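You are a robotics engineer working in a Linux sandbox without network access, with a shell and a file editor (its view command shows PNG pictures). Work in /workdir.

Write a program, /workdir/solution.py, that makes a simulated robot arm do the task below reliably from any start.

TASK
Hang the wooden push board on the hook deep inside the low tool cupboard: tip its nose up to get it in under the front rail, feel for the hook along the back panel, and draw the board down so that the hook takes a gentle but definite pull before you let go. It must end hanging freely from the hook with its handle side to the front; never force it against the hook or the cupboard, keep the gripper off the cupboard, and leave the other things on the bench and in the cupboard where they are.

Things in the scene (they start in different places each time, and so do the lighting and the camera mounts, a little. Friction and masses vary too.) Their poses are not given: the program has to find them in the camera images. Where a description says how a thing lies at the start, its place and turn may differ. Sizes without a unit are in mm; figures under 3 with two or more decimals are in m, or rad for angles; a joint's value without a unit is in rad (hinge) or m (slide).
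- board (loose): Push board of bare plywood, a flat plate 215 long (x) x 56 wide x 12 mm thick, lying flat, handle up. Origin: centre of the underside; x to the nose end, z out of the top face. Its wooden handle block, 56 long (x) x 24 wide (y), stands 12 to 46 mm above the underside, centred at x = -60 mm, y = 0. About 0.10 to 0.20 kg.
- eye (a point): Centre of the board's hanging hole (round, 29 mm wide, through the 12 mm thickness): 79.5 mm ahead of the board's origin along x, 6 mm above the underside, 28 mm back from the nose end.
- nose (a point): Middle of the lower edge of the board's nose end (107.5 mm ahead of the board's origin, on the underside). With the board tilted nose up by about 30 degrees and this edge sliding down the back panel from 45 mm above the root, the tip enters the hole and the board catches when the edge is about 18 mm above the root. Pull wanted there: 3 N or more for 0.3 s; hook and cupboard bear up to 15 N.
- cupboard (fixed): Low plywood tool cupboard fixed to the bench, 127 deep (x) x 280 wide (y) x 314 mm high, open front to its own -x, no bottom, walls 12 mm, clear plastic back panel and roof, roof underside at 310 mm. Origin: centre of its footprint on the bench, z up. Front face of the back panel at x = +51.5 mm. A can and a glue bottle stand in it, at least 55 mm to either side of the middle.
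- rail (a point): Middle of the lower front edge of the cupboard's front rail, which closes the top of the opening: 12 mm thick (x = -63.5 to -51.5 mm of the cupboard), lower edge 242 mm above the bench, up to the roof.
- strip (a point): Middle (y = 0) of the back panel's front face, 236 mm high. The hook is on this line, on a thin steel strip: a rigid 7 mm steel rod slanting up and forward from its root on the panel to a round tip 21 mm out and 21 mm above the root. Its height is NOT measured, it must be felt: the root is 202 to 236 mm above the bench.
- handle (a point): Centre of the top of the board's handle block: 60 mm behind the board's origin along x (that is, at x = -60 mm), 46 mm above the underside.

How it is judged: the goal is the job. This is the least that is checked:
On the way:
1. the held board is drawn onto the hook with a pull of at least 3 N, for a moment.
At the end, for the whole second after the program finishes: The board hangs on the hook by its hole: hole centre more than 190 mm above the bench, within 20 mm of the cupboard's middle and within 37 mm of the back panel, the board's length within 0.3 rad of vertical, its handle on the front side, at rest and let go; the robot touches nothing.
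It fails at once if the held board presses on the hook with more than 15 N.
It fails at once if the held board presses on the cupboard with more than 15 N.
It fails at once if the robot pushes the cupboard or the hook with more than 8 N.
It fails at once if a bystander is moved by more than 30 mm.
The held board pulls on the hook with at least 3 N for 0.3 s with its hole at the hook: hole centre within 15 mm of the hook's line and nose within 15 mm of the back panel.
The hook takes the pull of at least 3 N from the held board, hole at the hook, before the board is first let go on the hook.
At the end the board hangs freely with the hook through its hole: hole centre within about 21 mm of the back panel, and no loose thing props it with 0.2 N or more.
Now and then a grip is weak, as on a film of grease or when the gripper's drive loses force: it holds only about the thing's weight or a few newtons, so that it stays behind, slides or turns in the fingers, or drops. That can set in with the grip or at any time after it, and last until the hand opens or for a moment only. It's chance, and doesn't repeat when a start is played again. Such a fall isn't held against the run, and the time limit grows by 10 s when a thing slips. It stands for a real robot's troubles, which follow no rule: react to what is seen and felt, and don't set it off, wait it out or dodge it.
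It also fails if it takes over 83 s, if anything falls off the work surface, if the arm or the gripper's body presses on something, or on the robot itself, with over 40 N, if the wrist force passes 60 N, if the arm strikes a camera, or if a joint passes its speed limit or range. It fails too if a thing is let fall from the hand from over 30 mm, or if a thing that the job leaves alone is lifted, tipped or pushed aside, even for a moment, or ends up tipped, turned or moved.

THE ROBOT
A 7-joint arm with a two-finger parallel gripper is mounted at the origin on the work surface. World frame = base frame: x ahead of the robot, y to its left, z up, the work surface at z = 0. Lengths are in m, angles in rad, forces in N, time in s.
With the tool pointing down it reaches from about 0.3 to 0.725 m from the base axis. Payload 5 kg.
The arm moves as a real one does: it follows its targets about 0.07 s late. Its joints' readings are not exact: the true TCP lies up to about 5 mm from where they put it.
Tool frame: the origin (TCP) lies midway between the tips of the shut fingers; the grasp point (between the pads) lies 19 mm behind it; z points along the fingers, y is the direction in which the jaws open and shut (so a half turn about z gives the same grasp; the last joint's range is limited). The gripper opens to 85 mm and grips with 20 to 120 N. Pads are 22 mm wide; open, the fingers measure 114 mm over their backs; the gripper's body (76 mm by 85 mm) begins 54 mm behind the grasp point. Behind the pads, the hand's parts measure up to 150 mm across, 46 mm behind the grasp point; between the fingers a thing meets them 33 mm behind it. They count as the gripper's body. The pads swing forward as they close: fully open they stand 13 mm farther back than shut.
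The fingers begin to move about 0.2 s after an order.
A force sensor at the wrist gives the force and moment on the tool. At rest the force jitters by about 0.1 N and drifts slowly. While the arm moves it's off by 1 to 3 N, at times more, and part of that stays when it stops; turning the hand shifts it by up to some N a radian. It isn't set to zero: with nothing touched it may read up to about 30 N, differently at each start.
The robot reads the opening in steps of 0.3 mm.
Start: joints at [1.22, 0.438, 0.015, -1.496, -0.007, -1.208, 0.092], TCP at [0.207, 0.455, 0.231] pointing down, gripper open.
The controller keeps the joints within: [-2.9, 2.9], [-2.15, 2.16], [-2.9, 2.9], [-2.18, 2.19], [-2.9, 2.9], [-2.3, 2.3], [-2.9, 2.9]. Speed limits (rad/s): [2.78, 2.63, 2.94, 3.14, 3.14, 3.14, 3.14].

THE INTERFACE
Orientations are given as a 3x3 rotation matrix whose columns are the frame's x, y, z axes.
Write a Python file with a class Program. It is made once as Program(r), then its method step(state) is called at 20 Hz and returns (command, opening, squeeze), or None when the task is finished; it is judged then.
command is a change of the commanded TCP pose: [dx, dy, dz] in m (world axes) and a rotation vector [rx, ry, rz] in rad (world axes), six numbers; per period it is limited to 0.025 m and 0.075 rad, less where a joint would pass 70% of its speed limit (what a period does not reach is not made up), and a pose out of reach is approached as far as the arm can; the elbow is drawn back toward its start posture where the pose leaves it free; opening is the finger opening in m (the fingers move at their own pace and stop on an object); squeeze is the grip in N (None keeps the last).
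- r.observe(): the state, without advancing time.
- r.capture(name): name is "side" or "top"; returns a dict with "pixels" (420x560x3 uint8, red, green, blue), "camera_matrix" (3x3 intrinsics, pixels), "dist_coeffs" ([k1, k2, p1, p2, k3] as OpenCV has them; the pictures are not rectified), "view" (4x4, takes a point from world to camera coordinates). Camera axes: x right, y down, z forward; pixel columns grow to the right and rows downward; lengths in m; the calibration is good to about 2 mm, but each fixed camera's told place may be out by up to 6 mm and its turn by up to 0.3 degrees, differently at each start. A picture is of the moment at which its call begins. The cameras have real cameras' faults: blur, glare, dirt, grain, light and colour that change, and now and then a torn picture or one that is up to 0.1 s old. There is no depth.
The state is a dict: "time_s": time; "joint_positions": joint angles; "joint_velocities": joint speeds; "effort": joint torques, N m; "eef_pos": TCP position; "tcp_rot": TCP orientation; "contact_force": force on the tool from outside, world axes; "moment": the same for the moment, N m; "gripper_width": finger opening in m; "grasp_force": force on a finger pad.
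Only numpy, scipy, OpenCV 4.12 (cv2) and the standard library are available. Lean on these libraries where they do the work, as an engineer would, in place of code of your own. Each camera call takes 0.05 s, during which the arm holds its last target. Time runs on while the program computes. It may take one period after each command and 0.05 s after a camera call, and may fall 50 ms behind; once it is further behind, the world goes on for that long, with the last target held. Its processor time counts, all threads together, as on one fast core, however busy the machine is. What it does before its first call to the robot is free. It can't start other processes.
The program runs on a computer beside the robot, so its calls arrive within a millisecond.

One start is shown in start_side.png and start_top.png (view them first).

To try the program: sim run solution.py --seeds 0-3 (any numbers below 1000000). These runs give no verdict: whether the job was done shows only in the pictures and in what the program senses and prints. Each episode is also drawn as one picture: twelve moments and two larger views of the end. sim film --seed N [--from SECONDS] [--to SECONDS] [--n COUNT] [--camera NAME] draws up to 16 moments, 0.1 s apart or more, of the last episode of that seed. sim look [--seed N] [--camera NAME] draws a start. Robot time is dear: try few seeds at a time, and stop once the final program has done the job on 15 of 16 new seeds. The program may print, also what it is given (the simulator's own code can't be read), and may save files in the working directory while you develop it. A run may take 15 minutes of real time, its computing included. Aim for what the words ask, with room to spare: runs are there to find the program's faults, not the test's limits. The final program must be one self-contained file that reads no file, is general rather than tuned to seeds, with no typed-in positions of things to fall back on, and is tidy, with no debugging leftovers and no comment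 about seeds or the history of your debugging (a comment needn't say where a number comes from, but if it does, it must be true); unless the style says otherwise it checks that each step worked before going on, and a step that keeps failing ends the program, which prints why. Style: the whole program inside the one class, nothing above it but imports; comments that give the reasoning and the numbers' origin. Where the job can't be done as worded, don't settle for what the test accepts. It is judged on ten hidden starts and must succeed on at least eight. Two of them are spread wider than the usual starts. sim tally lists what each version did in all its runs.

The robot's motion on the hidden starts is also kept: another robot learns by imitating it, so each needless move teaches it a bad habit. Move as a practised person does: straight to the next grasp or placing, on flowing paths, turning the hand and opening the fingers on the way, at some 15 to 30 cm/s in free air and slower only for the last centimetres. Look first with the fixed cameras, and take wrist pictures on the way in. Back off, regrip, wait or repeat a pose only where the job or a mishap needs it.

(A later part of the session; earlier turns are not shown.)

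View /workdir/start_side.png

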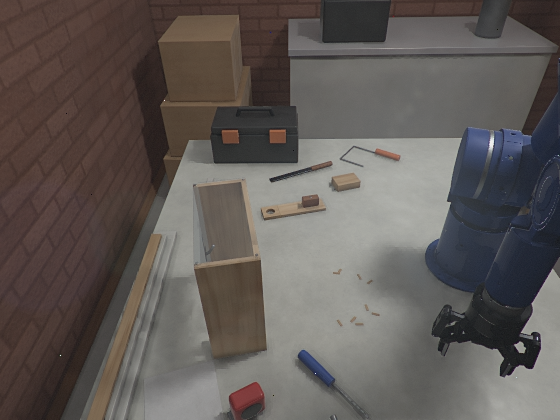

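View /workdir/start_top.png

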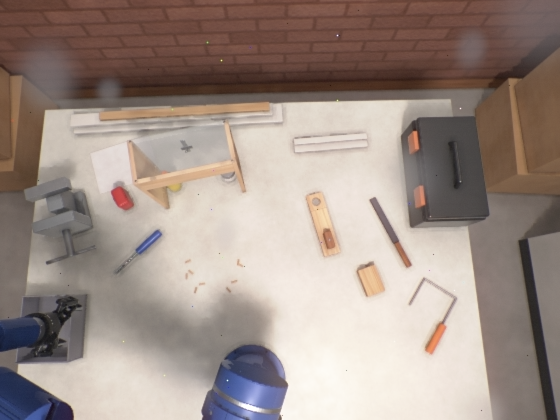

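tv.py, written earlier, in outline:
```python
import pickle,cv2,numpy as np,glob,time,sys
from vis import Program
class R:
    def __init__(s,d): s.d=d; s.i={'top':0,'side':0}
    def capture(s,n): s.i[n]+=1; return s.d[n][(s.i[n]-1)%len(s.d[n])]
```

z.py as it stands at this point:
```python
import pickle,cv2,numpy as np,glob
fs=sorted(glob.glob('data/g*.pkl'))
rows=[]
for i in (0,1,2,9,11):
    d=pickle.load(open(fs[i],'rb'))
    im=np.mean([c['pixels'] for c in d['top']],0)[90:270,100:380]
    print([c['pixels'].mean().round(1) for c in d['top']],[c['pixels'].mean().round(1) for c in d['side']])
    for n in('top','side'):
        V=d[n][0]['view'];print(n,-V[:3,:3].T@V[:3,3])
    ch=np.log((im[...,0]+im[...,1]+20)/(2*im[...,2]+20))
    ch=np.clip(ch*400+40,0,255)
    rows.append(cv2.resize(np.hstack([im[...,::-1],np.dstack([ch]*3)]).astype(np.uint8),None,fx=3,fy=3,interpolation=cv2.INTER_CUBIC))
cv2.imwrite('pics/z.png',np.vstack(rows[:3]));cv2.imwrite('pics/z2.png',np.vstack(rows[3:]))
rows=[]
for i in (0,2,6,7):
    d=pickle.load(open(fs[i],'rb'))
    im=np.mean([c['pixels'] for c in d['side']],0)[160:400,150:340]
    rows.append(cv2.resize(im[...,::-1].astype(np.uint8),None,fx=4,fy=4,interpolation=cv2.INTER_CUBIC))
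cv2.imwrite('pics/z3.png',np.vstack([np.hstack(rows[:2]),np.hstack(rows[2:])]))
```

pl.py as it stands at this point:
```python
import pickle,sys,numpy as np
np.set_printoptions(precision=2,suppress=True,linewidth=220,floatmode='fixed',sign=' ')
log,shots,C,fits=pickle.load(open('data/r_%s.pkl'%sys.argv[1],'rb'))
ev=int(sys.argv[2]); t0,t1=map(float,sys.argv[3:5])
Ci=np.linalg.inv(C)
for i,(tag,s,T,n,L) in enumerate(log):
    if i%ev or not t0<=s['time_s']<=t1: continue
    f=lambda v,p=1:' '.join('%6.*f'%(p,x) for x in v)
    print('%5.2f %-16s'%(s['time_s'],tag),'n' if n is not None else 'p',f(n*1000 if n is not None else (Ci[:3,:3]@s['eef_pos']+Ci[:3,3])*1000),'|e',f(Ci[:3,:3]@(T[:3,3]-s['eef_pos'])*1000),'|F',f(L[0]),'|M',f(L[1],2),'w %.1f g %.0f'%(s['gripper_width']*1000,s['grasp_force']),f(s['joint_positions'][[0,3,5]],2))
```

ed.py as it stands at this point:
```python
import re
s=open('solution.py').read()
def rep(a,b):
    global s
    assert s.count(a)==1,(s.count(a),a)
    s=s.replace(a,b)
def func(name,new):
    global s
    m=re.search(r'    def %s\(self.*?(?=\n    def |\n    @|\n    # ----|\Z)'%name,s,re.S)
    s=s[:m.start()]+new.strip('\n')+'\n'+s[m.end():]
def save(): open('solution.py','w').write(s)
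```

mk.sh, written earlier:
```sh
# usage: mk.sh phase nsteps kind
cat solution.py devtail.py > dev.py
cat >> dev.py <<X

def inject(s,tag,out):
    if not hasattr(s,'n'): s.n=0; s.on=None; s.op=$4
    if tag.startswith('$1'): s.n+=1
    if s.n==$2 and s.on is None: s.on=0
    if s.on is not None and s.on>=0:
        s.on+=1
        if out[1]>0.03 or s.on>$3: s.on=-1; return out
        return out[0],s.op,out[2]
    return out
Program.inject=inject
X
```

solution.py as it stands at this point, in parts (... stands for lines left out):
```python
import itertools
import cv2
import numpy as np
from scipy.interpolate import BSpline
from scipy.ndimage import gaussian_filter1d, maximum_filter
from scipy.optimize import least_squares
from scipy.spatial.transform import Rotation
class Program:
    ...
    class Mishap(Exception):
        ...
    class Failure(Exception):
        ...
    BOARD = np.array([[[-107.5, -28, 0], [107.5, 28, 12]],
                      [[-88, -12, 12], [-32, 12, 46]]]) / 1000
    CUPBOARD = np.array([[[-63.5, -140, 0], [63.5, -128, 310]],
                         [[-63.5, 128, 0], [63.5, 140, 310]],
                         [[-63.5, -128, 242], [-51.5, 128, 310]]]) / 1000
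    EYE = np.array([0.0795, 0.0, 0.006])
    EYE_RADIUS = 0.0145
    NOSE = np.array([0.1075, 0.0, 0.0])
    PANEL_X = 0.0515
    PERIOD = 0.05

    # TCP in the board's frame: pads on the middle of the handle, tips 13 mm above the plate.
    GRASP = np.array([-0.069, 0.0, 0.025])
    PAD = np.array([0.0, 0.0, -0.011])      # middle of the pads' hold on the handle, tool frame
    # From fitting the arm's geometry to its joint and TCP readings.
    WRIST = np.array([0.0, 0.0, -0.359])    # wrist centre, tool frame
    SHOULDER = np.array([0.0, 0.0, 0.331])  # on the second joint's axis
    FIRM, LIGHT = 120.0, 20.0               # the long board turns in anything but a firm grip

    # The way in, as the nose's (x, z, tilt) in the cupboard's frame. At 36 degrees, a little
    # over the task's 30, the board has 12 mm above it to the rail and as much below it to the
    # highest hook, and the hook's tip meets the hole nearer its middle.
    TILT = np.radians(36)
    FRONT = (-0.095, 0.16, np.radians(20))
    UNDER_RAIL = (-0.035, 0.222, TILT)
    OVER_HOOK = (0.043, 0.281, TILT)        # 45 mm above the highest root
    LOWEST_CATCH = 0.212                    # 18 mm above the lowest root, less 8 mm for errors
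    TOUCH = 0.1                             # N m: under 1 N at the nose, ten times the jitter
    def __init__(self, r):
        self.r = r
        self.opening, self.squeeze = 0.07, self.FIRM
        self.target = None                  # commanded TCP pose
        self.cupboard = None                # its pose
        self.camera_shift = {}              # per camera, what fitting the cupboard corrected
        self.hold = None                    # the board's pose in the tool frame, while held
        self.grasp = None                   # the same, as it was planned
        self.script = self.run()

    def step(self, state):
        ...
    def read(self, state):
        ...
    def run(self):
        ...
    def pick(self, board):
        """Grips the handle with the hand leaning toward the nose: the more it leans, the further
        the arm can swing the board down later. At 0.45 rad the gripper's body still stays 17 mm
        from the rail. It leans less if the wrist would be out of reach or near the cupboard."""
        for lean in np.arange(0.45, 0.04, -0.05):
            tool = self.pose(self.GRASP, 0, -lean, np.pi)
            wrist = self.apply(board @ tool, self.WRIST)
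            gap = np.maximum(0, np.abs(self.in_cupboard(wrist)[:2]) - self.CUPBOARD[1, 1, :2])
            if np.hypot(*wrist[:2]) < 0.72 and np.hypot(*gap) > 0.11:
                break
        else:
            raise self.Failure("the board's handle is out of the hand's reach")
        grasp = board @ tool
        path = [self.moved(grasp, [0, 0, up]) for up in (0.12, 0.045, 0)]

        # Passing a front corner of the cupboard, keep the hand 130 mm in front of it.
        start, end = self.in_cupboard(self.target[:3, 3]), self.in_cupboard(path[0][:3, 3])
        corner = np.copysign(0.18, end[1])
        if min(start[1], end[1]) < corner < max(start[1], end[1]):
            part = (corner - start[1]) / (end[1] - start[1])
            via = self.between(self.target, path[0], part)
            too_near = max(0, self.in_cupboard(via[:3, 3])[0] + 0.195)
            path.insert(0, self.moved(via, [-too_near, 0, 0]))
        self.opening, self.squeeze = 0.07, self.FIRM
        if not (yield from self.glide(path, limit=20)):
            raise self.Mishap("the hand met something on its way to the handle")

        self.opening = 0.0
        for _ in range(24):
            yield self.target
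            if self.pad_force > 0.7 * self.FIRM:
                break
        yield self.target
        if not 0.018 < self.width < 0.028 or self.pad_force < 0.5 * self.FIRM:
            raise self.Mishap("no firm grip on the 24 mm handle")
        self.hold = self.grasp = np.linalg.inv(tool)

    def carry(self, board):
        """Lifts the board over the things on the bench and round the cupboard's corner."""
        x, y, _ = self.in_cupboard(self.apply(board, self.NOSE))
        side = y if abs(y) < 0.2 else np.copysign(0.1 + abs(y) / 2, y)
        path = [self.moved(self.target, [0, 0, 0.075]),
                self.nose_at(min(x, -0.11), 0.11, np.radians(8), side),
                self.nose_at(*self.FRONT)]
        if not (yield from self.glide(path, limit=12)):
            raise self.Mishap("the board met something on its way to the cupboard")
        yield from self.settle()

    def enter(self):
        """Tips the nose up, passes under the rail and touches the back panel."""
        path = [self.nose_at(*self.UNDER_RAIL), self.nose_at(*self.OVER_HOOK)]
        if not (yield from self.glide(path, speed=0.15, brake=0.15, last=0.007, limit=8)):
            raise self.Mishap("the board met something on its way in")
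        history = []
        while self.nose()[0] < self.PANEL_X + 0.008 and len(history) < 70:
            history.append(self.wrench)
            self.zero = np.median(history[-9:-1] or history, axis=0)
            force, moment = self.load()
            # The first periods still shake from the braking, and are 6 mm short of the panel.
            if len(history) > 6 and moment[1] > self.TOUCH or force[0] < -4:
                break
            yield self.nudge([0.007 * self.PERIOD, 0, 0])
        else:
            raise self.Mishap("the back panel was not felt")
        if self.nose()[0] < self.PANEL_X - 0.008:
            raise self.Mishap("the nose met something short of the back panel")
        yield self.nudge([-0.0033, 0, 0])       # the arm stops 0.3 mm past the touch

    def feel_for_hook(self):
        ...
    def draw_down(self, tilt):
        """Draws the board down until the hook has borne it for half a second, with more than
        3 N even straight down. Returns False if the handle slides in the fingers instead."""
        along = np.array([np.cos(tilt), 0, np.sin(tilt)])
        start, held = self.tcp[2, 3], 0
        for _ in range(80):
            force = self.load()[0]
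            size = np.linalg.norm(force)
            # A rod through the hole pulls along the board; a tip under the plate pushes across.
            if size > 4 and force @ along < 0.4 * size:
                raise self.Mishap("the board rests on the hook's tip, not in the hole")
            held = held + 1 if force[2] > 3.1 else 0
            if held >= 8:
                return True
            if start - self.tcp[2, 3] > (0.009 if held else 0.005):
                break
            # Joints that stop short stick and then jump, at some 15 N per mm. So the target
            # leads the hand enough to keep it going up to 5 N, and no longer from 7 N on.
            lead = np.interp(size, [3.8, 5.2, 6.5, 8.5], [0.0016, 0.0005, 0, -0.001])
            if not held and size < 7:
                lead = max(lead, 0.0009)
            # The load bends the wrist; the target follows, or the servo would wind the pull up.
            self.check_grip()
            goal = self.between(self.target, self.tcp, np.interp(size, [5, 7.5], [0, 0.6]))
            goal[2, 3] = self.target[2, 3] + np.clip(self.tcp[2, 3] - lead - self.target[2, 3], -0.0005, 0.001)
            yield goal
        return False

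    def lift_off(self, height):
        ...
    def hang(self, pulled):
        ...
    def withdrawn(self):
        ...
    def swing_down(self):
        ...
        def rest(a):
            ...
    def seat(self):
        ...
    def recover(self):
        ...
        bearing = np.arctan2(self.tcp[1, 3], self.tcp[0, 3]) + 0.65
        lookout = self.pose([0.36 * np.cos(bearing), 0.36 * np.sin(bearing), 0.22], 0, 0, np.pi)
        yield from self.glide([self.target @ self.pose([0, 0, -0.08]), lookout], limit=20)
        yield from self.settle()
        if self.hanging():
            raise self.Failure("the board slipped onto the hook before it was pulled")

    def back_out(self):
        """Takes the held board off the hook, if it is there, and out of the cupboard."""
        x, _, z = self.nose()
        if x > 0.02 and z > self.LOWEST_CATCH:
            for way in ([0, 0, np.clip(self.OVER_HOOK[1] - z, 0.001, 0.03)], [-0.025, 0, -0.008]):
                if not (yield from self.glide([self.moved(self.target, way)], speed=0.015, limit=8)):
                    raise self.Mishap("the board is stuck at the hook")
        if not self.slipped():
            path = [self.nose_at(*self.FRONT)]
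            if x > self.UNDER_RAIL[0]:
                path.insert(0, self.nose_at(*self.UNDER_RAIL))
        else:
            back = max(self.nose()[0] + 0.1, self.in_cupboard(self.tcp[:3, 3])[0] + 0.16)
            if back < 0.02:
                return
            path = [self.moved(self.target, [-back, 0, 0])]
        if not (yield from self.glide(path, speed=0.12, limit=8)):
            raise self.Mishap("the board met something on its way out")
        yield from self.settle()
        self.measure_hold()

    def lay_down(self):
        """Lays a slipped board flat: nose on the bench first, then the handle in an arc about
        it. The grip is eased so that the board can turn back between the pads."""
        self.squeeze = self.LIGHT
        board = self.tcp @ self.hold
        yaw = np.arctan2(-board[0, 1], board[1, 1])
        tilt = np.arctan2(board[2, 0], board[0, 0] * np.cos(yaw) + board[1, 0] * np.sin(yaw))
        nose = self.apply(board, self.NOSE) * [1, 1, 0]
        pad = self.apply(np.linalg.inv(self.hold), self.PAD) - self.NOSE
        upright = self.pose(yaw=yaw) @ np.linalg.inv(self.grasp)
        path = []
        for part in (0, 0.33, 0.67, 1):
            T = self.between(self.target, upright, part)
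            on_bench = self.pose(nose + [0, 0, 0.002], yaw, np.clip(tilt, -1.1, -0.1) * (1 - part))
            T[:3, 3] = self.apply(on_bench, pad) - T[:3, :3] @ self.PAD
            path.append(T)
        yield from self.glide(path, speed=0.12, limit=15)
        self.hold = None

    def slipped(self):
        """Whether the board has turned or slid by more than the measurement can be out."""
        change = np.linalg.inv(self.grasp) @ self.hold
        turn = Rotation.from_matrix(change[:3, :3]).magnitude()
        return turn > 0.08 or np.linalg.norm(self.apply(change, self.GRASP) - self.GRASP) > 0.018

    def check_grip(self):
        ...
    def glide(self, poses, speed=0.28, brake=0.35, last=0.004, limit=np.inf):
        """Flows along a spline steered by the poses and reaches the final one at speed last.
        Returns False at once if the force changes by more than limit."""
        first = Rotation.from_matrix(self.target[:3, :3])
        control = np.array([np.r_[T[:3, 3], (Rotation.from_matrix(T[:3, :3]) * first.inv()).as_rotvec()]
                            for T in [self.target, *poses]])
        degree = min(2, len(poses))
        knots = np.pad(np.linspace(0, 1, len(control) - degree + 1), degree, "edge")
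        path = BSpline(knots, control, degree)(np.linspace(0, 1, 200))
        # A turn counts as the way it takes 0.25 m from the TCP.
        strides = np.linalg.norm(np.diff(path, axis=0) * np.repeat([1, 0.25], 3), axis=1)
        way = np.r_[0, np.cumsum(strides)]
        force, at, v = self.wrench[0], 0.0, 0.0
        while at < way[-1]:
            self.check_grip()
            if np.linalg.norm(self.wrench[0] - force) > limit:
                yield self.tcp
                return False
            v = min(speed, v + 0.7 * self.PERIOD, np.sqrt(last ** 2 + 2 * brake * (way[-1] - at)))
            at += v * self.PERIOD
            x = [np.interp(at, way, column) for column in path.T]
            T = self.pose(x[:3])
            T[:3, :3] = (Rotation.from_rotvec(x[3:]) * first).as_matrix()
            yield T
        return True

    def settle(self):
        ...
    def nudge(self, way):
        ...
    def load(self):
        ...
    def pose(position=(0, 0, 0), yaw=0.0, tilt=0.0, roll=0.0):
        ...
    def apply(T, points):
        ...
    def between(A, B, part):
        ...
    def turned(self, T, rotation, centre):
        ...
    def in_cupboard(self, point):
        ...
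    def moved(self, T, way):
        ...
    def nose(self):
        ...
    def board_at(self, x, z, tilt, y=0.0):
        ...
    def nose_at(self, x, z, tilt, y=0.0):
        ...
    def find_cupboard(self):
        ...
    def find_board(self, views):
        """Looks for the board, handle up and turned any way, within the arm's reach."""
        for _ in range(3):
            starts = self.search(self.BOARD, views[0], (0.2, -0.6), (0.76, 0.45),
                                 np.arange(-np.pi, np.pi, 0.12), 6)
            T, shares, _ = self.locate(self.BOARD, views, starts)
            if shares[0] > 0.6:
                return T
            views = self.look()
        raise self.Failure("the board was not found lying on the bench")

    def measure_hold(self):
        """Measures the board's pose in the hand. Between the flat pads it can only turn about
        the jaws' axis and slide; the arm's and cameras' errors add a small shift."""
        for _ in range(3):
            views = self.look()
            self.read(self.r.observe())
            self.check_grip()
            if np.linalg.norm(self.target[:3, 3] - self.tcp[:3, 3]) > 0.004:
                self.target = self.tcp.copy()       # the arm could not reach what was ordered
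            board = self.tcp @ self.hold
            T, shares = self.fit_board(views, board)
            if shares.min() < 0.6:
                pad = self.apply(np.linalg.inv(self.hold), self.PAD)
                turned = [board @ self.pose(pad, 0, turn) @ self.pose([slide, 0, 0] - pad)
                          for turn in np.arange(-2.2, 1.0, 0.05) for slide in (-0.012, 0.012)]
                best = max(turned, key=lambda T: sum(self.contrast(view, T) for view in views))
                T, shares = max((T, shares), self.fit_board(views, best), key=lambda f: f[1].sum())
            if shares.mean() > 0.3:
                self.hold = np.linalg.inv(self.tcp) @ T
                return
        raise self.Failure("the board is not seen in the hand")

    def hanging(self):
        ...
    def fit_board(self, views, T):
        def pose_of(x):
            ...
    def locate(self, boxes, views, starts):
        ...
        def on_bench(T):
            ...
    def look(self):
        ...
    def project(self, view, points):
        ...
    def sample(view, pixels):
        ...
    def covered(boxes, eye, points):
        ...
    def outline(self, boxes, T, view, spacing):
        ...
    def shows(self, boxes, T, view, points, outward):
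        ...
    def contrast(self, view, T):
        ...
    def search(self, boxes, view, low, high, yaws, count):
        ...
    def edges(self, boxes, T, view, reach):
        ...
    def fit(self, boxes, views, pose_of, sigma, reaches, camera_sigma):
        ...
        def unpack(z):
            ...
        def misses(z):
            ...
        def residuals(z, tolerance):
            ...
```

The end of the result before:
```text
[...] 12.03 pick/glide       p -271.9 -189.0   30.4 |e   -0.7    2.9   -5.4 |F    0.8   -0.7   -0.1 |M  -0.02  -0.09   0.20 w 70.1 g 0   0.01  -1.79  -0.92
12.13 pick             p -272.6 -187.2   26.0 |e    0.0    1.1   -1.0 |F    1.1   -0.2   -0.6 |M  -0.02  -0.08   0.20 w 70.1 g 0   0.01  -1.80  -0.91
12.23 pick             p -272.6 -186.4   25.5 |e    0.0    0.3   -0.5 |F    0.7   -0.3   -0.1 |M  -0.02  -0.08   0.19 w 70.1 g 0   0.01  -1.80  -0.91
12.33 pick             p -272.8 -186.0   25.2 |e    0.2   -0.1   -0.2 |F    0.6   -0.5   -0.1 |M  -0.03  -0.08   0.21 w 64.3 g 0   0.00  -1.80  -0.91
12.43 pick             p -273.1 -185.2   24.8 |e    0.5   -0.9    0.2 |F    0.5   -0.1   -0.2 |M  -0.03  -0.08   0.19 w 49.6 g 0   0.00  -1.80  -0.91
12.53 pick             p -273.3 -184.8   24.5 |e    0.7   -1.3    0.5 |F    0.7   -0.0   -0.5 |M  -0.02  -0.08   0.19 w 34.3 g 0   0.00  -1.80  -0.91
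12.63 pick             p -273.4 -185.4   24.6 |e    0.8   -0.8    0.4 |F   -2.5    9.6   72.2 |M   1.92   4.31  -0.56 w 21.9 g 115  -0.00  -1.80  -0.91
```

```bash
cd /workdir; cat > z.py <<'E'
import pickle,cv2,numpy as np
from solution import Program
from tv import R
log,shots,C,fits=pickle.load(open('data/r_b4544.pkl','rb'))
s=shots[-6:]
a=cv2.resize(s[0][1]['pixels'][200:320,240:400,::-1],None,fx=5,fy=5,interpolation=cv2.INTER_CUBIC)
b=cv2.resize(s[-1][1]['pixels'][200:320,200:360,::-1],None,fx=5,fy=5,interpolation=cv2.INTER_CUBIC)
cv2.imwrite('pics/z.png',np.hstack([a,b]))
p=Program(R({'side':[x[1] for x in shots[:3]],'top':[x[1] for x in shots[3:6]]}));p.find_cupboard()
p.r=R({'side':[x[1] for x in s[:3]],'top':[x[1] for x in s[3:]]});v=p.look()
print(p.locate(p.BOARD,v,p.search(p.BOARD, v[0], (0.2, -0.6), (0.76, 0.45),np.arange(-np.pi, np.pi, 0.12), 6)))
E
python3 z.py; python3 pl.py b4544 1 12.5 13.5;python3 pl.py b4544 1 4.8 5.4
```

View /workdir/pics/z.png

View /workdir/pics/film_40_20.png

```text
(array([[ 0.998 ,  0.0638,  0.    ,  0.4281],
       [-0.0638,  0.998 ,  0.    , -0.0643],
       [ 0.    ,  0.    ,  1.    ,  0.    ],
       [ 0.    ,  0.    ,  0.    ,  1.    ]]), array([1., 1.]), array([[-0.0009, -0.0008, -0.0006],
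       [ 0.0009,  0.0008, -0.0012]]))
12.53 pick             p -273.3 -184.8   24.5 |e    0.7   -1.3    0.5 |F    0.7   -0.0   -0.5 |M  -0.02  -0.08   0.19 w 34.3 g 0   0.00  -1.80  -0.91
12.58 pick             p -273.3 -185.1   24.4 |e    0.8   -1.0    0.6 |F    0.6   -0.5   -0.3 |M  -0.05  -0.10   0.20 w 26.9 g 0   0.00  -1.80  -0.91
12.63 pick             p -273.4 -185.4   24.6 |e    0.8   -0.8    0.4 |F   -2.5    9.6   72.2 |M   1.92   4.31  -0.56 w 21.9 g 115  -0.00  -1.80  -0.91
 4.81 pick             p -186.7 -387.8   22.2 |e    1.8   -1.0    2.8 |F    1.0   -0.3   -0.3 |M  -0.12  -0.10   0.13 w 57.1 g 0  -0.45  -0.98  -1.50
 4.86 pick             p -186.5 -387.8   22.4 |e    1.6   -1.1    2.6 |F    1.0   -0.4   -0.5 |M  -0.11  -0.11   0.13 w 49.6 g 0  -0.45  -0.98  -1.50
 4.91 pick             p -186.1 -387.8   23.0 |e    1.3   -1.0    2.0 |F    0.8   -0.3   -0.4 |M  -0.12  -0.11   0.13 w 41.8 g 0  -0.45  -0.98  -1.50
 4.96 pick             p -185.7 -388.0   23.8 |e    0.8   -0.8    1.2 |F    0.6   -0.3   -0.5 |M  -0.11  -0.11   0.13 w 34.3 g 0  -0.45  -0.98  -1.50
 5.01 pick             p -185.3 -388.3   24.5 |e    0.4   -0.5    0.5 |F    0.4   -1.1    0.0 |M  -0.19  -0.04   0.17 w 26.9 g 0  -0.46  -0.99  -1.50
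 5.06 pick             p -185.0 -388.5   25.1 |e    0.1   -0.3   -0.1 |F    1.5   -1.0   -0.5 |M  -0.15  -0.19   0.13 w 21.6 g 117  -0.46  -0.99  -1.50
 5.11 carry/glide      n  -25.3 -464.1    0.6 |e   -0.0   -0.3    1.2 |F    1.1   -0.4   -1.0 |M  -0.14  -0.15   0.13 w 21.6 g 117  -0.46  -0.99  -1.50
 5.16 carry/glide      n  -25.4 -464.0    0.8 |e   -0.1   -0.3    4.6 |F    1.0   -0.5   -1.2 |M  -0.13  -0.14   0.13 w 21.6 g 117  -0.46  -0.99  -1.50
 5.21 carry/glide      n  -25.2 -464.0    1.3 |e   -0.4   -0.3    9.4 |F    0.5   -0.6   -1.5 |M  -0.14  -0.14   0.14 w 21.6 g 117  -0.46  -0.99  -1.50
 5.26 carry/glide      n  -24.4 -464.1    3.1 |e   -1.6    0.2   15.0 |F    0.5   -0.0   -1.9 |M  -0.13  -0.14   0.13 w 21.6 g 117  -0.46  -0.99  -1.50
 5.31 carry/glide      n  -23.5 -464.3    6.9 |e   -3.5    1.1   20.3 |F    2.1   -1.4   -2.1 |M  -0.18  -0.26   0.12 w 21.6 g 117  -0.46  -0.99  -1.50
 5.36 carry/glide      n  -24.4 -463.6   13.0 |e   -4.6    1.7   23.9 |F    0.7   -1.5   -2.0 |M  -0.15  -0.17   0.13 w 21.6 g 117  -0.47  -1.00  -1.51
```

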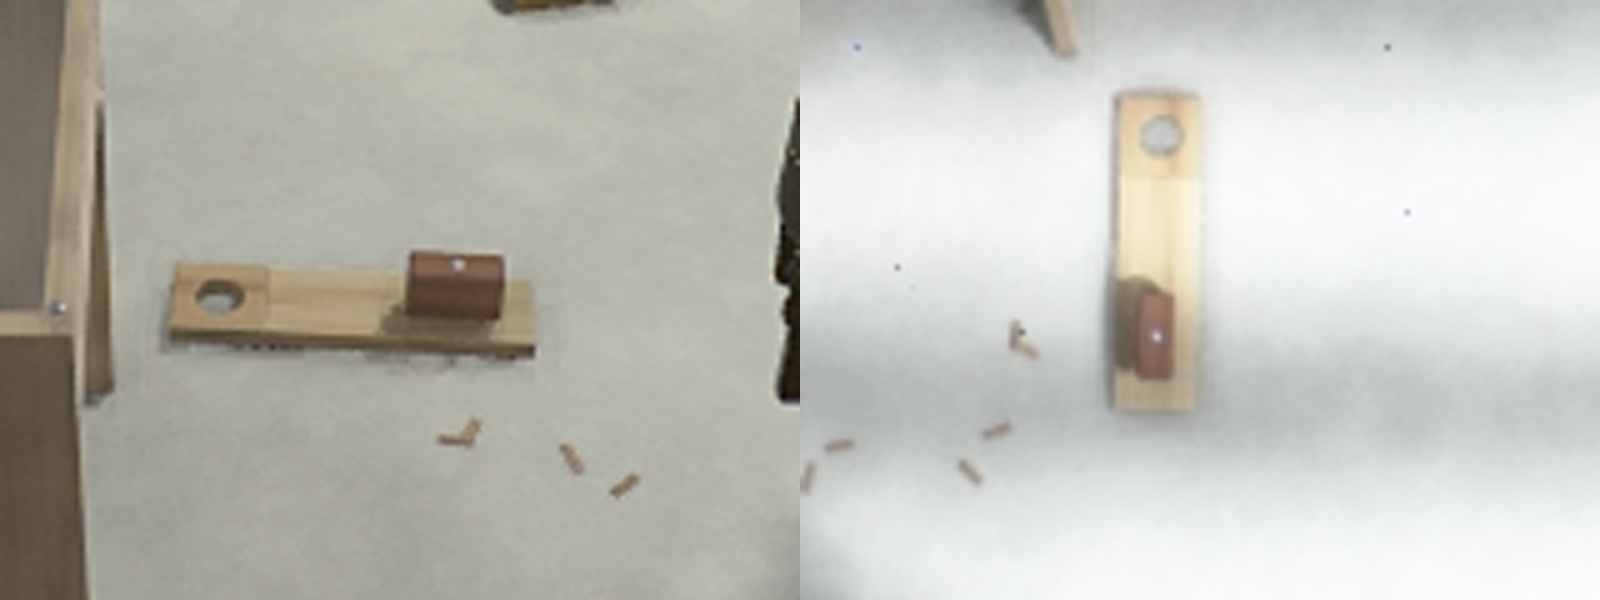

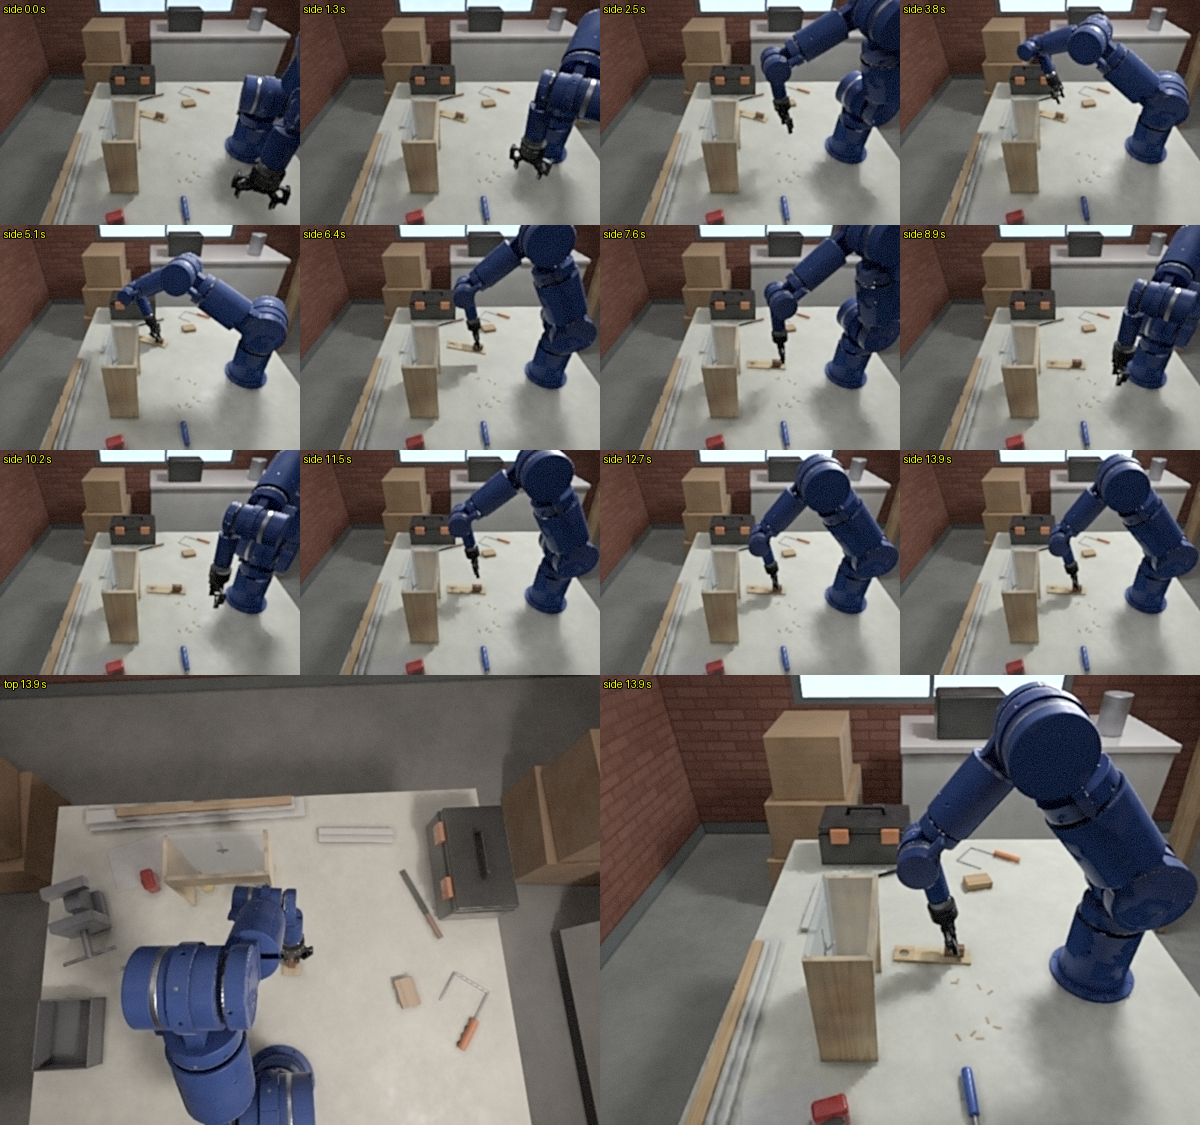

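```bash
cd /workdir; cat > p6.py <<'E'
from ed import *
rep('''            path.insert(0, self.moved(via, [-too_near, 0, 0]))
        self.opening, self.squeeze = 0.07, self.FIRM
        if not (yield from self.glide(path, limit=20)):
            raise self.Mishap("the hand met something on its way to the handle")

        self.opening = 0.0
        for _ in range(24):
            yield self.target
            if self.pad_force > 0.7 * self.FIRM:
                break
        yield self.target
        if not 0.018 < self.width < 0.028 or self.pad_force < 0.5 * self.FIRM:
            raise self.Mishap("no firm grip on the 24 mm handle")
''','''            if too_near > 0:
                path.insert(0, self.moved(via, [-too_near, 0, 0]))
        self.opening, self.squeeze = 0.07, self.LIGHT
        yield from self.glide(path, limit=20)

        # The pads swing forward as they close: a firm grip would jam the board on the bench.
        self.opening = 0.0
        for _ in range(24):
            yield self.target
            if self.pad_force > 0.6 * self.LIGHT and self.width < 0.026:
                break
        if not 0.018 < self.width < 0.026 or self.pad_force < 0.6 * self.LIGHT:
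            raise self.Mishap("no grip on the 24 mm handle")
''')
rep("too_near = max(0, self.in_cupboard(via[:3, 3])[0] + 0.195)","too_near = self.in_cupboard(via[:3, 3])[0] + 0.195")
rep('''        if not (yield from self.glide(path, limit=12)):
            raise self.Mishap("the board met something on its way to the cupboard")
''','''        off_bench = self.tcp[2, 3] + 0.002
        for pose in self.glide(path, limit=25):
            if self.tcp[2, 3] > off_bench:
                self.squeeze = self.FIRM
            yield pose
''')
rep('''        if not (yield from self.glide(path, speed=0.15, brake=0.15, last=0.007, limit=8)):
            raise self.Mishap("the board met something on its way in")
''','''        yield from self.glide(path, speed=0.15, brake=0.15, last=0.007, limit=8)
''')
rep('''        Returns False at once if the force changes by more than limit."""''','''        Stops at once if the force changes by more than limit."""''')
rep('''                yield self.tcp
                return False
''','''                yield self.tcp
                raise self.Mishap("the hand or the board met something on its way")
''')
rep('''            yield T
        return True
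''','''            yield T
''')
rep("self.opening, self.squeeze = 0.07, self.FIRM","self.opening, self.squeeze = 0.07, self.LIGHT")
rep("FIRM, LIGHT = 120.0, 20.0               # the long board turns in anything but a firm grip","FIRM, LIGHT = 120.0, 20.0               # in the light grip a few N at the nose turn the board")
func('back_out','''
    def back_out(self):
        """Takes the held board off the hook, if it is there, and out of the cupboard."""
        x, _, z = self.nose()
        if x > 0.02 and z > self.LOWEST_CATCH:
            yield from self.lift_off(np.clip(self.OVER_HOOK[1] - z, 0.002, 0.025))
            yield from self.glide([self.moved(self.target, [-0.025, 0, -0.005])], speed=0.015, limit=7)
        if not self.slipped():
            path = [self.nose_at(*self.FRONT)]
            if x > self.UNDER_RAIL[0]:
                path.insert(0, self.nose_at(*self.UNDER_RAIL))
        else:
            back = max(self.nose()[0] + 0.1, self.in_cupboard(self.tcp[:3, 3])[0] + 0.16)
            if back < 0.02:
                return
            path = [self.moved(self.target, [-back, 0, 0])]
        yield from self.glide(path, speed=0.12, limit=8)
        yield from self.settle()
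        self.measure_hold()
''')
rep('''        yield from self.glide(path, speed=0.12, limit=15)
        self.hold = None
''','''        self.hold = None                    # a push from the bench just ends the move early
        yield from self.glide(path, speed=0.12, limit=15)
''')
rep('''        """Whether the board has turned or slid by more than the measurement can be out."""''','''        """Whether the grip has gone slack, or the board has turned or slid in it by more than
        the measurement can be out."""''')
rep('''        return turn > 0.08 or np.linalg.norm(self.apply(change, self.GRASP) - self.GRASP) > 0.018''','''        slide = np.linalg.norm(self.apply(change, self.GRASP) - self.GRASP)
        return turn > 0.08 or slide > 0.018 or self.pad_force < 0.5 * self.LIGHT''')
save()
E
python3 p6.py
cat > clr.py <<'E'
import numpy as np
from solution import Program
rng=np.random.default_rng(0);res=[]
def dist(p,P,solid):
    q=p.in_cupboard(P); boxes=[[[-.0635,-.14,0],[.0635,.14,.314]]] if solid else list(p.CUPBOARD)+[[[-.0635,-.14,.31],[.0635,.14,.314]]]
    return np.min([np.linalg.norm(np.maximum(0,np.maximum(b[0]-q,q-b[1])),axis=1) for b in np.array(boxes)],0)
for it in range(200):
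    p=Program(None);r=rng.uniform(.6,.71);a=rng.uniform(-.03,.46)
    p.cupboard=p.pose([r*np.cos(a),r*np.sin(a),0],rng.uniform(-.3,.3))
    B=p.pose([rng.uniform(.42,.58),rng.uniform(-.37,-.18),0],rng.uniform(-.6,.6))
    if dist(p,p.apply(B,[[.11,.03,0],[0,.03,0]]),1).min()<.05: continue
    p.target=p.tcp=p.pose([.207,.455,.231],1.145,0,np.pi);p.wrench=np.zeros((2,3));p.width=.0235;p.pad_force=20
    out=[]
    try:
      for g in (p.pick(B),p.carry(B)):
        m=[1,1,1,0,0];prev=None
        for T in g:
            v=(T[:3,3]-p.target[:3,3])/.05
            if prev is not None: m[3]=max(m[3],np.linalg.norm(v-prev)/.05)
            prev=v;p.target=p.tcp=T
            m[0]=min(m[0],(dist(p,p.apply(T,[[0,0,-z] for z in np.arange(.07,.33,.02)]+[[0,.035,-.065],[0,-.035,-.065]]),1)-.045).min())
            m[1]=min(m[1],dist(p,p.apply(T,[p.WRIST]),1).min()-.1)
            m[4]=max(m[4],np.linalg.norm(p.apply(T,p.WRIST)-p.SHOULDER))
            if p.hold is not None: m[2]=min(m[2],dist(p,p.apply(T@p.hold,[[x,y,0] for x in(.1075,.05) for y in(-.028,.028)]),0).min())
        out+=m
      res.append(out+[np.arcsin(-p.grasp[2,0])])
    except p.Failure as e: print(e,B[:2,3])
res=np.array(res);np.set_printoptions(precision=3,suppress=True,linewidth=200)
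print(len(res),'hand wrist board acc reach | same carry | lean');print(np.percentile(res,[0,3,10,50,97,100],axis=0))
E
python3 clr.py
cat > tv3.py <<'E'
import pickle,cv2,numpy as np,glob
from solution import Program
from tv import R
np.set_printoptions(precision=2,suppress=True,linewidth=200)
rng=np.random.default_rng(0)
def mk(s,gain=1,noise=0):
    d={'side':[],'top':[]}
    for n,c,_ in s:
        c=dict(c);c['pixels']=np.clip(c['pixels']*float(gain)+rng.normal(0,noise,c['pixels'].shape),0,255).astype(np.uint8);d[n].append(c)
    return R(d)
for f in sorted(glob.glob('data/r_*.pkl')):
    log,shots,C,fits=pickle.load(open(f,'rb'));o=[]
    for gain,noise,part in((1,0,shots[:6]),(1.2,0,shots[:6]),(.45,7,shots[:6]),(1,0,shots[-6:])):
        p=Program(mk(part,gain,noise));v=p.look()
        T,sc,_=p.locate(p.CUPBOARD,v,p.search(p.CUPBOARD,v[0],(0.45,-0.25),(0.86,0.5),np.arange(-0.8,0.81,0.08),3));p.cupboard=C
        B,sb,_=p.locate(p.BOARD,v,p.search(p.BOARD,v[0],(0.2,-0.6),(0.76,0.45),np.arange(-np.pi,np.pi,0.12),6))
        if not o:B0=B
        o.append('%s %3.0f %s %3.0f'%(sc,1e3*np.linalg.norm(T[:3,3]-C[:3,3]),sb,1e3*np.linalg.norm(p.apply(B,p.GRASP)-p.apply(B0,p.GRASP))))
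    print(f[7:12],' | '.join(o))
E
OMP_NUM_THREADS=1 python3 tv3.py
```

```text
197 hand wrist board acc reach | same carry | lean
[[0.009 0.02  1.    2.062 0.562 0.025 0.02  0.009 0.86  0.53  0.35 ]
 [0.038 0.031 1.    2.606 0.562 0.079 0.031 0.024 0.99  0.553 0.4  ]
 [0.058 0.071 1.    2.901 0.584 0.104 0.076 0.028 1.046 0.577 0.45 ]
 [0.117 0.119 1.    3.646 0.659 0.122 0.106 0.034 1.249 0.653 0.45 ]
 [0.196 0.173 1.    4.337 0.72  0.141 0.138 0.067 3.209 0.714 0.45 ]
 [0.209 0.187 1.    4.404 0.726 0.157 0.146 0.082 5.294 0.719 0.45 ]]
0915e [0.85 0.95]   0 [1.   0.68]   0 | [0.8 0.8]   0 [1.   0.68]   0 | [0.71 0.92]   1 [0.94 0.68]   1 | [0.77 0.92]   1 [0.36 0.36] 396
0f0a2 [0.94 0.74]   0 [1.   0.64]   0 | [0.94 0.74]   0 [1.   0.62]   0 | [0.81 0.66]   1 [0.94 0.6 ]   1 | [0.92 0.85]   0 [0.41 0.02] 564
1ec8f [0.92 0.84]   0 [1. 1.]   0 | [0.84 0.83]   6 [1. 1.]   0 | [0.86 0.84]   1 [0.97 0.99]   1 | [0.81 0.86]   1 [0.22 0.  ] 535
2240b [0.89 0.96]   0 [1.   0.69]   0 | [0.9  0.96]   0 [1.   0.69]   0 | [0.82 0.86]   0 [0.9  0.69]   1 | [0.88 0.93]   0 [0.44 0.22] 669
46306 [0.88 0.85]   0 [1. 1.]   0 | [0.86 0.85]   0 [1. 1.]   0 | [0.69 0.85]   0 [0.81 0.99]   1 | [0.83 0.85]   0 [0.41 0.01] 505
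46f51 [0.87 0.83]   0 [0.82 0.87]   0 | [0.67 0.82]   5 [0.61 0.88]   6 | [0.62 0.81]   4 [0.72 0.82]   3 | [0.79 0.88]   1 [0.42 0.02] 483
4a3fb [0.91 0.83]   0 [1.   0.79]   0 | [0.91 0.83]   0 [1.   0.79]   0 | [0.82 0.86]   0 [0.92 0.79]   1 | [0.93 0.84]   0 [0.56 0.08] 616
55350 [0.94 0.9 ]   0 [1.   0.73]   0 | [0.94 0.9 ]   0 [1.   0.73]   0 | [0.82 0.78]   1 [0.89 0.68]   1 | [0.93 0.82]   1 [0.51 0.11] 450
893f2 [0.97 0.82]   0 [1.   0.99]   0 | [0.96 0.54]   1 [1.  0.8]   1 | [0.82 0.78]   0 [0.92 1.  ]   1 | [0.97 0.82]   0 [0.48 0.  ] 546
96778 [0.92 0.83]   0 [1.   0.69]   0 | [0.92 0.83]   0 [1.   0.69]   0 | [0.7  0.85]   1 [0.81 0.68]   1 | [0.89 0.83]   0 [0.48 0.  ] 806
98f1a [0.95 0.85]   0 [0.94 1.  ]   0 | [0.95 0.85]   0 [0.94 1.  ]   0 | [0.76 0.8 ]   1 [0.78 0.65] 156 | [0.96 0.85]   0 [0.45 0.1 ] 450
b4544 [0.96 0.8 ]   0 [1.   0.78]   0 | [0.85 0.8 ]   1 [0.84 0.78]   2 | [0.74 0.71]   1 [0.84 0.71]   1 | [0.96 0.84]   0 [1. 1.] 221
ba51e [0.93 0.97]   0 [1.   0.73]   0 | [0.94 0.97]   1 [1.   0.73]   0 | [0.85 0.79]   1 [0.81 0.71]   0 | [0.91 0.96]   0 [0.42 0.19] 694
bfeeb [0.95 0.99]   0 [0.99 1.  ]   0 | [0.95 0.99]   0 [1. 1.]   0 | [0.74 0.9 ]   1 [0.85 0.97]   1 | [0.91 0.96]   0 [0.44 0.05] 581
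c0355 [0.91 0.96]   0 [0.95 0.88]   0 | [0.9  0.97]   0 [0.95 0.88]   0 | [0.7  0.86]   1 [0.84 0.87]   2 | [0.86 0.98]   0 [0.58 0.4 ] 444
f023c [0.93 0.86]   0 [0.99 0.81]   0 | [0.93 0.86]   0 [1.   0.81]   0 | [0.79 0.85]   1 [0.76 0.71]   1 | [0.9  0.85]   0 [0.44 0.  ] 473
fa90e [0.87 0.97]   0 [1.   0.78]   0 | [0.88 0.95]   0 [1.   0.78]   0 | [0.68 0.93]   1 [0.92 0.75]   1 | [0.85 0.93]   0 [0.38 0.1 ] 710
```

```bash
cd /workdir; cat > p7.py <<'E'
from ed import *
rep('''        strides = np.linalg.norm(np.diff(path, axis=0) * np.repeat([1, 0.25], 3), axis=1)
        way = np.r_[0, np.cumsum(strides)]
''','''        steps = np.diff(path, axis=0) * np.repeat([1, 0.25], 3)
        strides = np.linalg.norm(steps, axis=1) + 1e-9
        way = np.r_[0, np.cumsum(strides)]
        # Squared speeds that keep bends under 1 m/s^2 and leave room to brake for what follows.
        bend = np.linalg.norm(np.diff(steps / strides[:, None], axis=0), axis=1) / strides[1:]
        allowed = np.r_[speed ** 2, 1 / np.maximum(bend, speed ** -2), last ** 2]
        allowed = np.minimum.accumulate((allowed + 2 * brake * way)[::-1])[::-1] - 2 * brake * way
''')
rep("v = min(speed, v + 0.7 * self.PERIOD, np.sqrt(last ** 2 + 2 * brake * (way[-1] - at)))","v = min(v + 0.7 * self.PERIOD, np.sqrt(np.interp(at, way, allowed)))")
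rep("self.nose_at(min(x, -0.11), 0.11,","self.nose_at(min(x, -0.12), 0.11,")
rep('''            T, shares, _ = self.locate(self.BOARD, views, starts)
            if shares[0] > 0.6:
''','''            found = self.locate(self.BOARD, views, starts)
            # Only hole and handle tell nose from tail, so the other way round is tried as well.
            other = self.locate(self.BOARD, views, [found[0] @ self.pose(yaw=np.pi)])
            T, shares, _ = max(found, other, key=lambda f: f[1] @ [2, 1])
            if shares[0] > 0.55 and shares.sum() > 1.05:
''')
save()
E
python3 p7.py; python3 clr.py | tail -6
sed -i 's/B,sb,_=p.locate(p.BOARD.*/fo=p.locate(p.BOARD,v,p.search(p.BOARD,v[0],(0.2,-0.6),(0.76,0.45),np.arange(-np.pi,np.pi,0.12),6));ot=p.locate(p.BOARD,v,[fo[0]@p.pose(yaw=np.pi)]);B,sb,_=max(fo,ot,key=lambda f:f[1]@[2,1]);sc=min(fo,ot,key=lambda f:f[1]@[2,1])[1]/' tv3.py; OMP_NUM_THREADS=1 python3 tv3.py
sh mk.sh carry 22 6 0.032; sim run dev.py --seeds 20; sh mk.sh carry 8 999 0.0241; sim run dev.py --seeds 21
```

```text
[[0.009 0.02  1.    0.716 0.562 0.025 0.02  0.015 0.75  0.53  0.35 ]
 [0.038 0.031 1.    0.746 0.562 0.079 0.031 0.029 0.875 0.553 0.4  ]
 [0.058 0.071 1.    0.776 0.585 0.108 0.076 0.033 0.948 0.577 0.45 ]
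 [0.117 0.119 1.    0.887 0.66  0.127 0.109 0.037 1.023 0.653 0.45 ]
 [0.196 0.173 1.    1.08  0.721 0.141 0.138 0.067 1.099 0.714 0.45 ]
 [0.209 0.187 1.    1.116 0.726 0.157 0.146 0.082 1.114 0.719 0.45 ]]
0915e [0.82 0.58]   0 [1.   0.68]   0 | [0.82 0.58]   0 [1.   0.68]   0 | [0.83 0.56]   1 [0.94 0.68]   1 | [0.31 0.37]   1 [0.36 0.36] 396
0f0a2 [0.83 0.51]   0 [1.   0.64]   0 | [0.83 0.51]   0 [1.   0.62]   0 | [0.76 0.48]   1 [0.94 0.6 ]   1 | [0.32 0.03]   0 [0.41 0.02] 564
1ec8f [0.82 0.76]   0 [1. 1.]   0 | [0.82 0.76]   6 [1. 1.]   0 | [0.78 0.79]   1 [0.97 0.99]   1 | [0.22 0.  ]   1 [0.26 0.02] 643
2240b [0.82 0.55]   0 [1.   0.69]   0 | [0.82 0.56]   0 [1.   0.69]   0 | [0.75 0.55]   0 [0.9  0.69]   1 | [0.31 0.1 ]   0 [0.44 0.22] 669
46306 [0.82 0.76]   0 [1. 1.]   0 | [0.82 0.76]   0 [1. 1.]   0 | [0.82 0.77]   0 [0.81 0.99]   1 | [0.41 0.01]   0 [0.42 0.01] 514
46f51 [0.75 0.62]   0 [0.82 0.87]   0 | [0.53 0.62]   5 [0.61 0.88]   6 | [0.62 0.66]   4 [0.72 0.82]   3 | [0.28 0.01]   1 [0.42 0.02] 483
4a3fb [0.82 0.65]   0 [1.   0.79]   0 | [0.82 0.65]   0 [1.   0.79]   0 | [0.81 0.64]   0 [0.92 0.79]   1 | [0.43 0.15]   0 [0.56 0.08] 616
55350 [0.82 0.55]   0 [1.   0.73]   0 | [0.82 0.55]   0 [1.   0.73]   0 | [0.77 0.58]   1 [0.89 0.68]   1 | [0.4  0.11]   1 [0.51 0.11] 450
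893f2 [0.82 0.81]   0 [1.   0.99]   0 | [0.82 0.66]   1 [1.  0.8]   1 | [0.82 0.82]   0 [0.92 1.  ]   1 | [0.32 0.  ]   0 [0.48 0.  ] 546
96778 [0.82 0.53]   0 [1.   0.69]   0 | [0.82 0.53]   0 [1.   0.69]   0 | [0.72 0.52]   1 [0.81 0.68]   1 | [0.33 0.  ]   0 [0.48 0.  ] 806
98f1a [0.82 0.76]   0 [0.94 1.  ]   0 | [0.82 0.76]   0 [0.94 1.  ]   0 | [0.78 0.65]   1 [0.77 0.94]   3 | [0.45 0.1 ]   0 [0.47 0.11] 583
b4544 [0.82 0.63]   0 [1.   0.78]   0 | [0.67 0.63]   1 [0.84 0.78]   2 | [0.73 0.59]   1 [0.84 0.71]   1 | [0.82 0.84]   0 [1. 1.] 221
ba51e [0.82 0.61]   0 [1.   0.73]   0 | [0.82 0.61]   1 [1.   0.73]   0 | [0.7  0.62]   1 [0.81 0.71]   0 | [0.3  0.13]   0 [0.42 0.19] 694
bfeeb [0.82 0.78]   0 [0.99 1.  ]   0 | [0.82 0.78]   0 [1. 1.]   0 | [0.8  0.81]   1 [0.85 0.97]   1 | [0.33 0.04]   0 [0.44 0.05] 581
c0355 [0.83 0.67]   0 [0.95 0.88]   0 | [0.83 0.68]   0 [0.95 0.88]   0 | [0.74 0.68]   1 [0.84 0.87]   2 | [0.58 0.4 ]   0 [0.59 0.4 ] 329
f023c [0.82 0.65]   0 [0.99 0.81]   0 | [0.82 0.64]   0 [1.   0.81]   0 | [0.69 0.6 ]   1 [0.76 0.71]   1 | [0.31 0.  ]   0 [0.44 0.  ] 473
fa90e [0.82 0.56]   0 [1.   0.78]   0 | [0.82 0.56]   0 [1.   0.78]   0 | [0.77 0.58]   1 [0.92 0.75]   1 | [0.26 0.04]   0 [0.38 0.1 ] 710
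seed 20: ran (14.32 s, 0.47 s of it while the program computed)
  peaks (forces smoothed over 0.04 s; joint_speed as a share of its limit): {'wrist_N': 19.73, 'joint_speed': 0.38}
  printed:
    board [ 0.512 -0.291] -0.43
    Mishap: the board has left the fingers
    board [ 0.423 -0.079] -0.01
    big force
    data/r_b4544.pkl [0.63  0.129] ming 0 hang share [0.06] lean 0.35 tool 26 q4 -1.96
seed 20 drawn, picture: /workdir/pics/film_41_20.png
1 run
seed 21: ran (11.44 s, 1.29 s of it while the program computed)
  peaks (forces smoothed over 0.04 s; joint_speed as a share of its limit): {'wrist_N': 3.12, 'joint_speed': 0.42}
  printed:
    board [ 0.534 -0.294] -0.52
    Stopped: the board is not seen in the hand
    data/r_ba51e.pkl [0.645 0.198] ming 0 hang share [0.2  0.25] lean 0.45 tool 26 q4 -1.92
seed 21 drawn, picture: /workdir/pics/film_42_21.png
1 run
```

```bash
cd /workdir; cat > p8.py <<'E'
from ed import *
rep("self.glide(path, limit=25)","self.glide(path, limit=40)")
rep('''        raise self.Failure("the board is not seen in the hand")''','''            if self.pad_force < 0.5:
                self.hold = None
                raise self.Mishap("the board is neither seen nor felt in the hand")
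        raise self.Failure("the board is not seen in the hand")''')
save()
E
python3 p8.py; python3 pl.py b4544 1 12.8 13.5 | cut -c1-150; sed -i 's/>22 and/>45 and/' devtail.py
sh mk.sh carry 22 6 0.032; sim run dev.py --seeds 20; sh mk.sh carry 12 999 0.02401; sim run dev.py --seeds 21
```

```text
12.82 pick             p -278.0 -204.4   24.8 |e    0.4   -0.2    0.2 |F    0.7   -0.0   -0.3 |M  -0.01  -0.11   0.20 w 49.6 g 0  -0.04  -1.76  -0.97
12.88 pick             p -278.1 -204.3   24.7 |e    0.5   -0.3    0.3 |F    0.7   -0.2   -0.5 |M  -0.01  -0.11   0.20 w 41.8 g 0  -0.04  -1.76  -0.97
12.93 pick             p -278.2 -204.3   24.5 |e    0.6   -0.3    0.5 |F    0.7   -0.2   -0.2 |M  -0.00  -0.11   0.20 w 34.3 g 0  -0.04  -1.76  -0.97
12.97 pick             p -278.3 -204.3   24.4 |e    0.7   -0.3    0.6 |F    0.9   -0.9    1.0 |M  -0.35  -0.07   0.29 w 26.9 g 1  -0.04  -1.76  -0.97
13.03 carry            n -102.0 -208.6   -0.9 |e    0.8   -0.2    2.3 |F    1.5    3.1   22.2 |M   0.55   1.19  -0.03 w 23.8 g 21  -0.04  -1.76  -0.97
seed 20: ran (29.14 s, 0.49 s of it while the program computed)
  peaks (forces smoothed over 0.04 s; joint_speed as a share of its limit): {'wrist_N': 19.93, 'joint_speed': 0.39}
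  printed:
    board [ 0.512 -0.291] -0.43
    Mishap: the board has left the fingers
    board [ 0.423 -0.079] -0.01
    hold [-3.8  2.5 -2.6] [ 0.    -0.002  0.003] [0.93 0.93] t=15.0
    Done: the board hangs on the hook.
    data/r_b4544.pkl [0.63  0.129] enter 1.2s 0.9N x=50.7,0.3,282; feel_ 4.5s 0.9N x=47.8,0.3,228; draw_ 0.6s 6.7N x=48.4,0.5,227; hang/swing/lift_ 0.6s 7.4N x=48.4,1.3,231; hang/swing 2.4s 1.1N x=48.5,2.0,247; hang 0.4s 1.7N x=0.0,0.0,0; ming 0 hang share [0.75] lean 0.35 tool 52 q4 -2.10
seed 20 drawn, picture: /workdir/pics/film_43_20.png
1 run
seed 21: ran (28.97 s, 0.97 s of it while the program computed)
  peaks (forces smoothed over 0.04 s; joint_speed as a share of its limit): {'wrist_N': 5.54, 'joint_speed': 0.42}
  printed:
    board [ 0.534 -0.294] -0.52
    Mishap: the board is neither seen nor felt in the hand
    board [0.412 0.177] -0.28
    hold [ 1.   4.2 -0.4] [-0.    -0.009 -0.012] [0.9  0.84] t=16.2
    Done: the board hangs on the hook.
    data/r_ba51e.pkl [0.645 0.198] enter 1.2s 0.8N x=50.3,0.3,282; feel_ 3.5s 1.2N x=47.2,0.9,241; draw_ 0.6s 6.2N x=47.9,0.2,239; hang/swing/lift_ 0.5s 6.5N x=47.8,0.7,244; hang/swing 2.2s 1.7N x=45.8,-0.7,254; hang 0.4s 2.2N x=0.0,0.0,0; ming 0 hang share [0.85] lean 0.30 tool 55 q4 -1.96
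seed 21 drawn, picture: /workdir/pics/film_44_21.png
1 run
```

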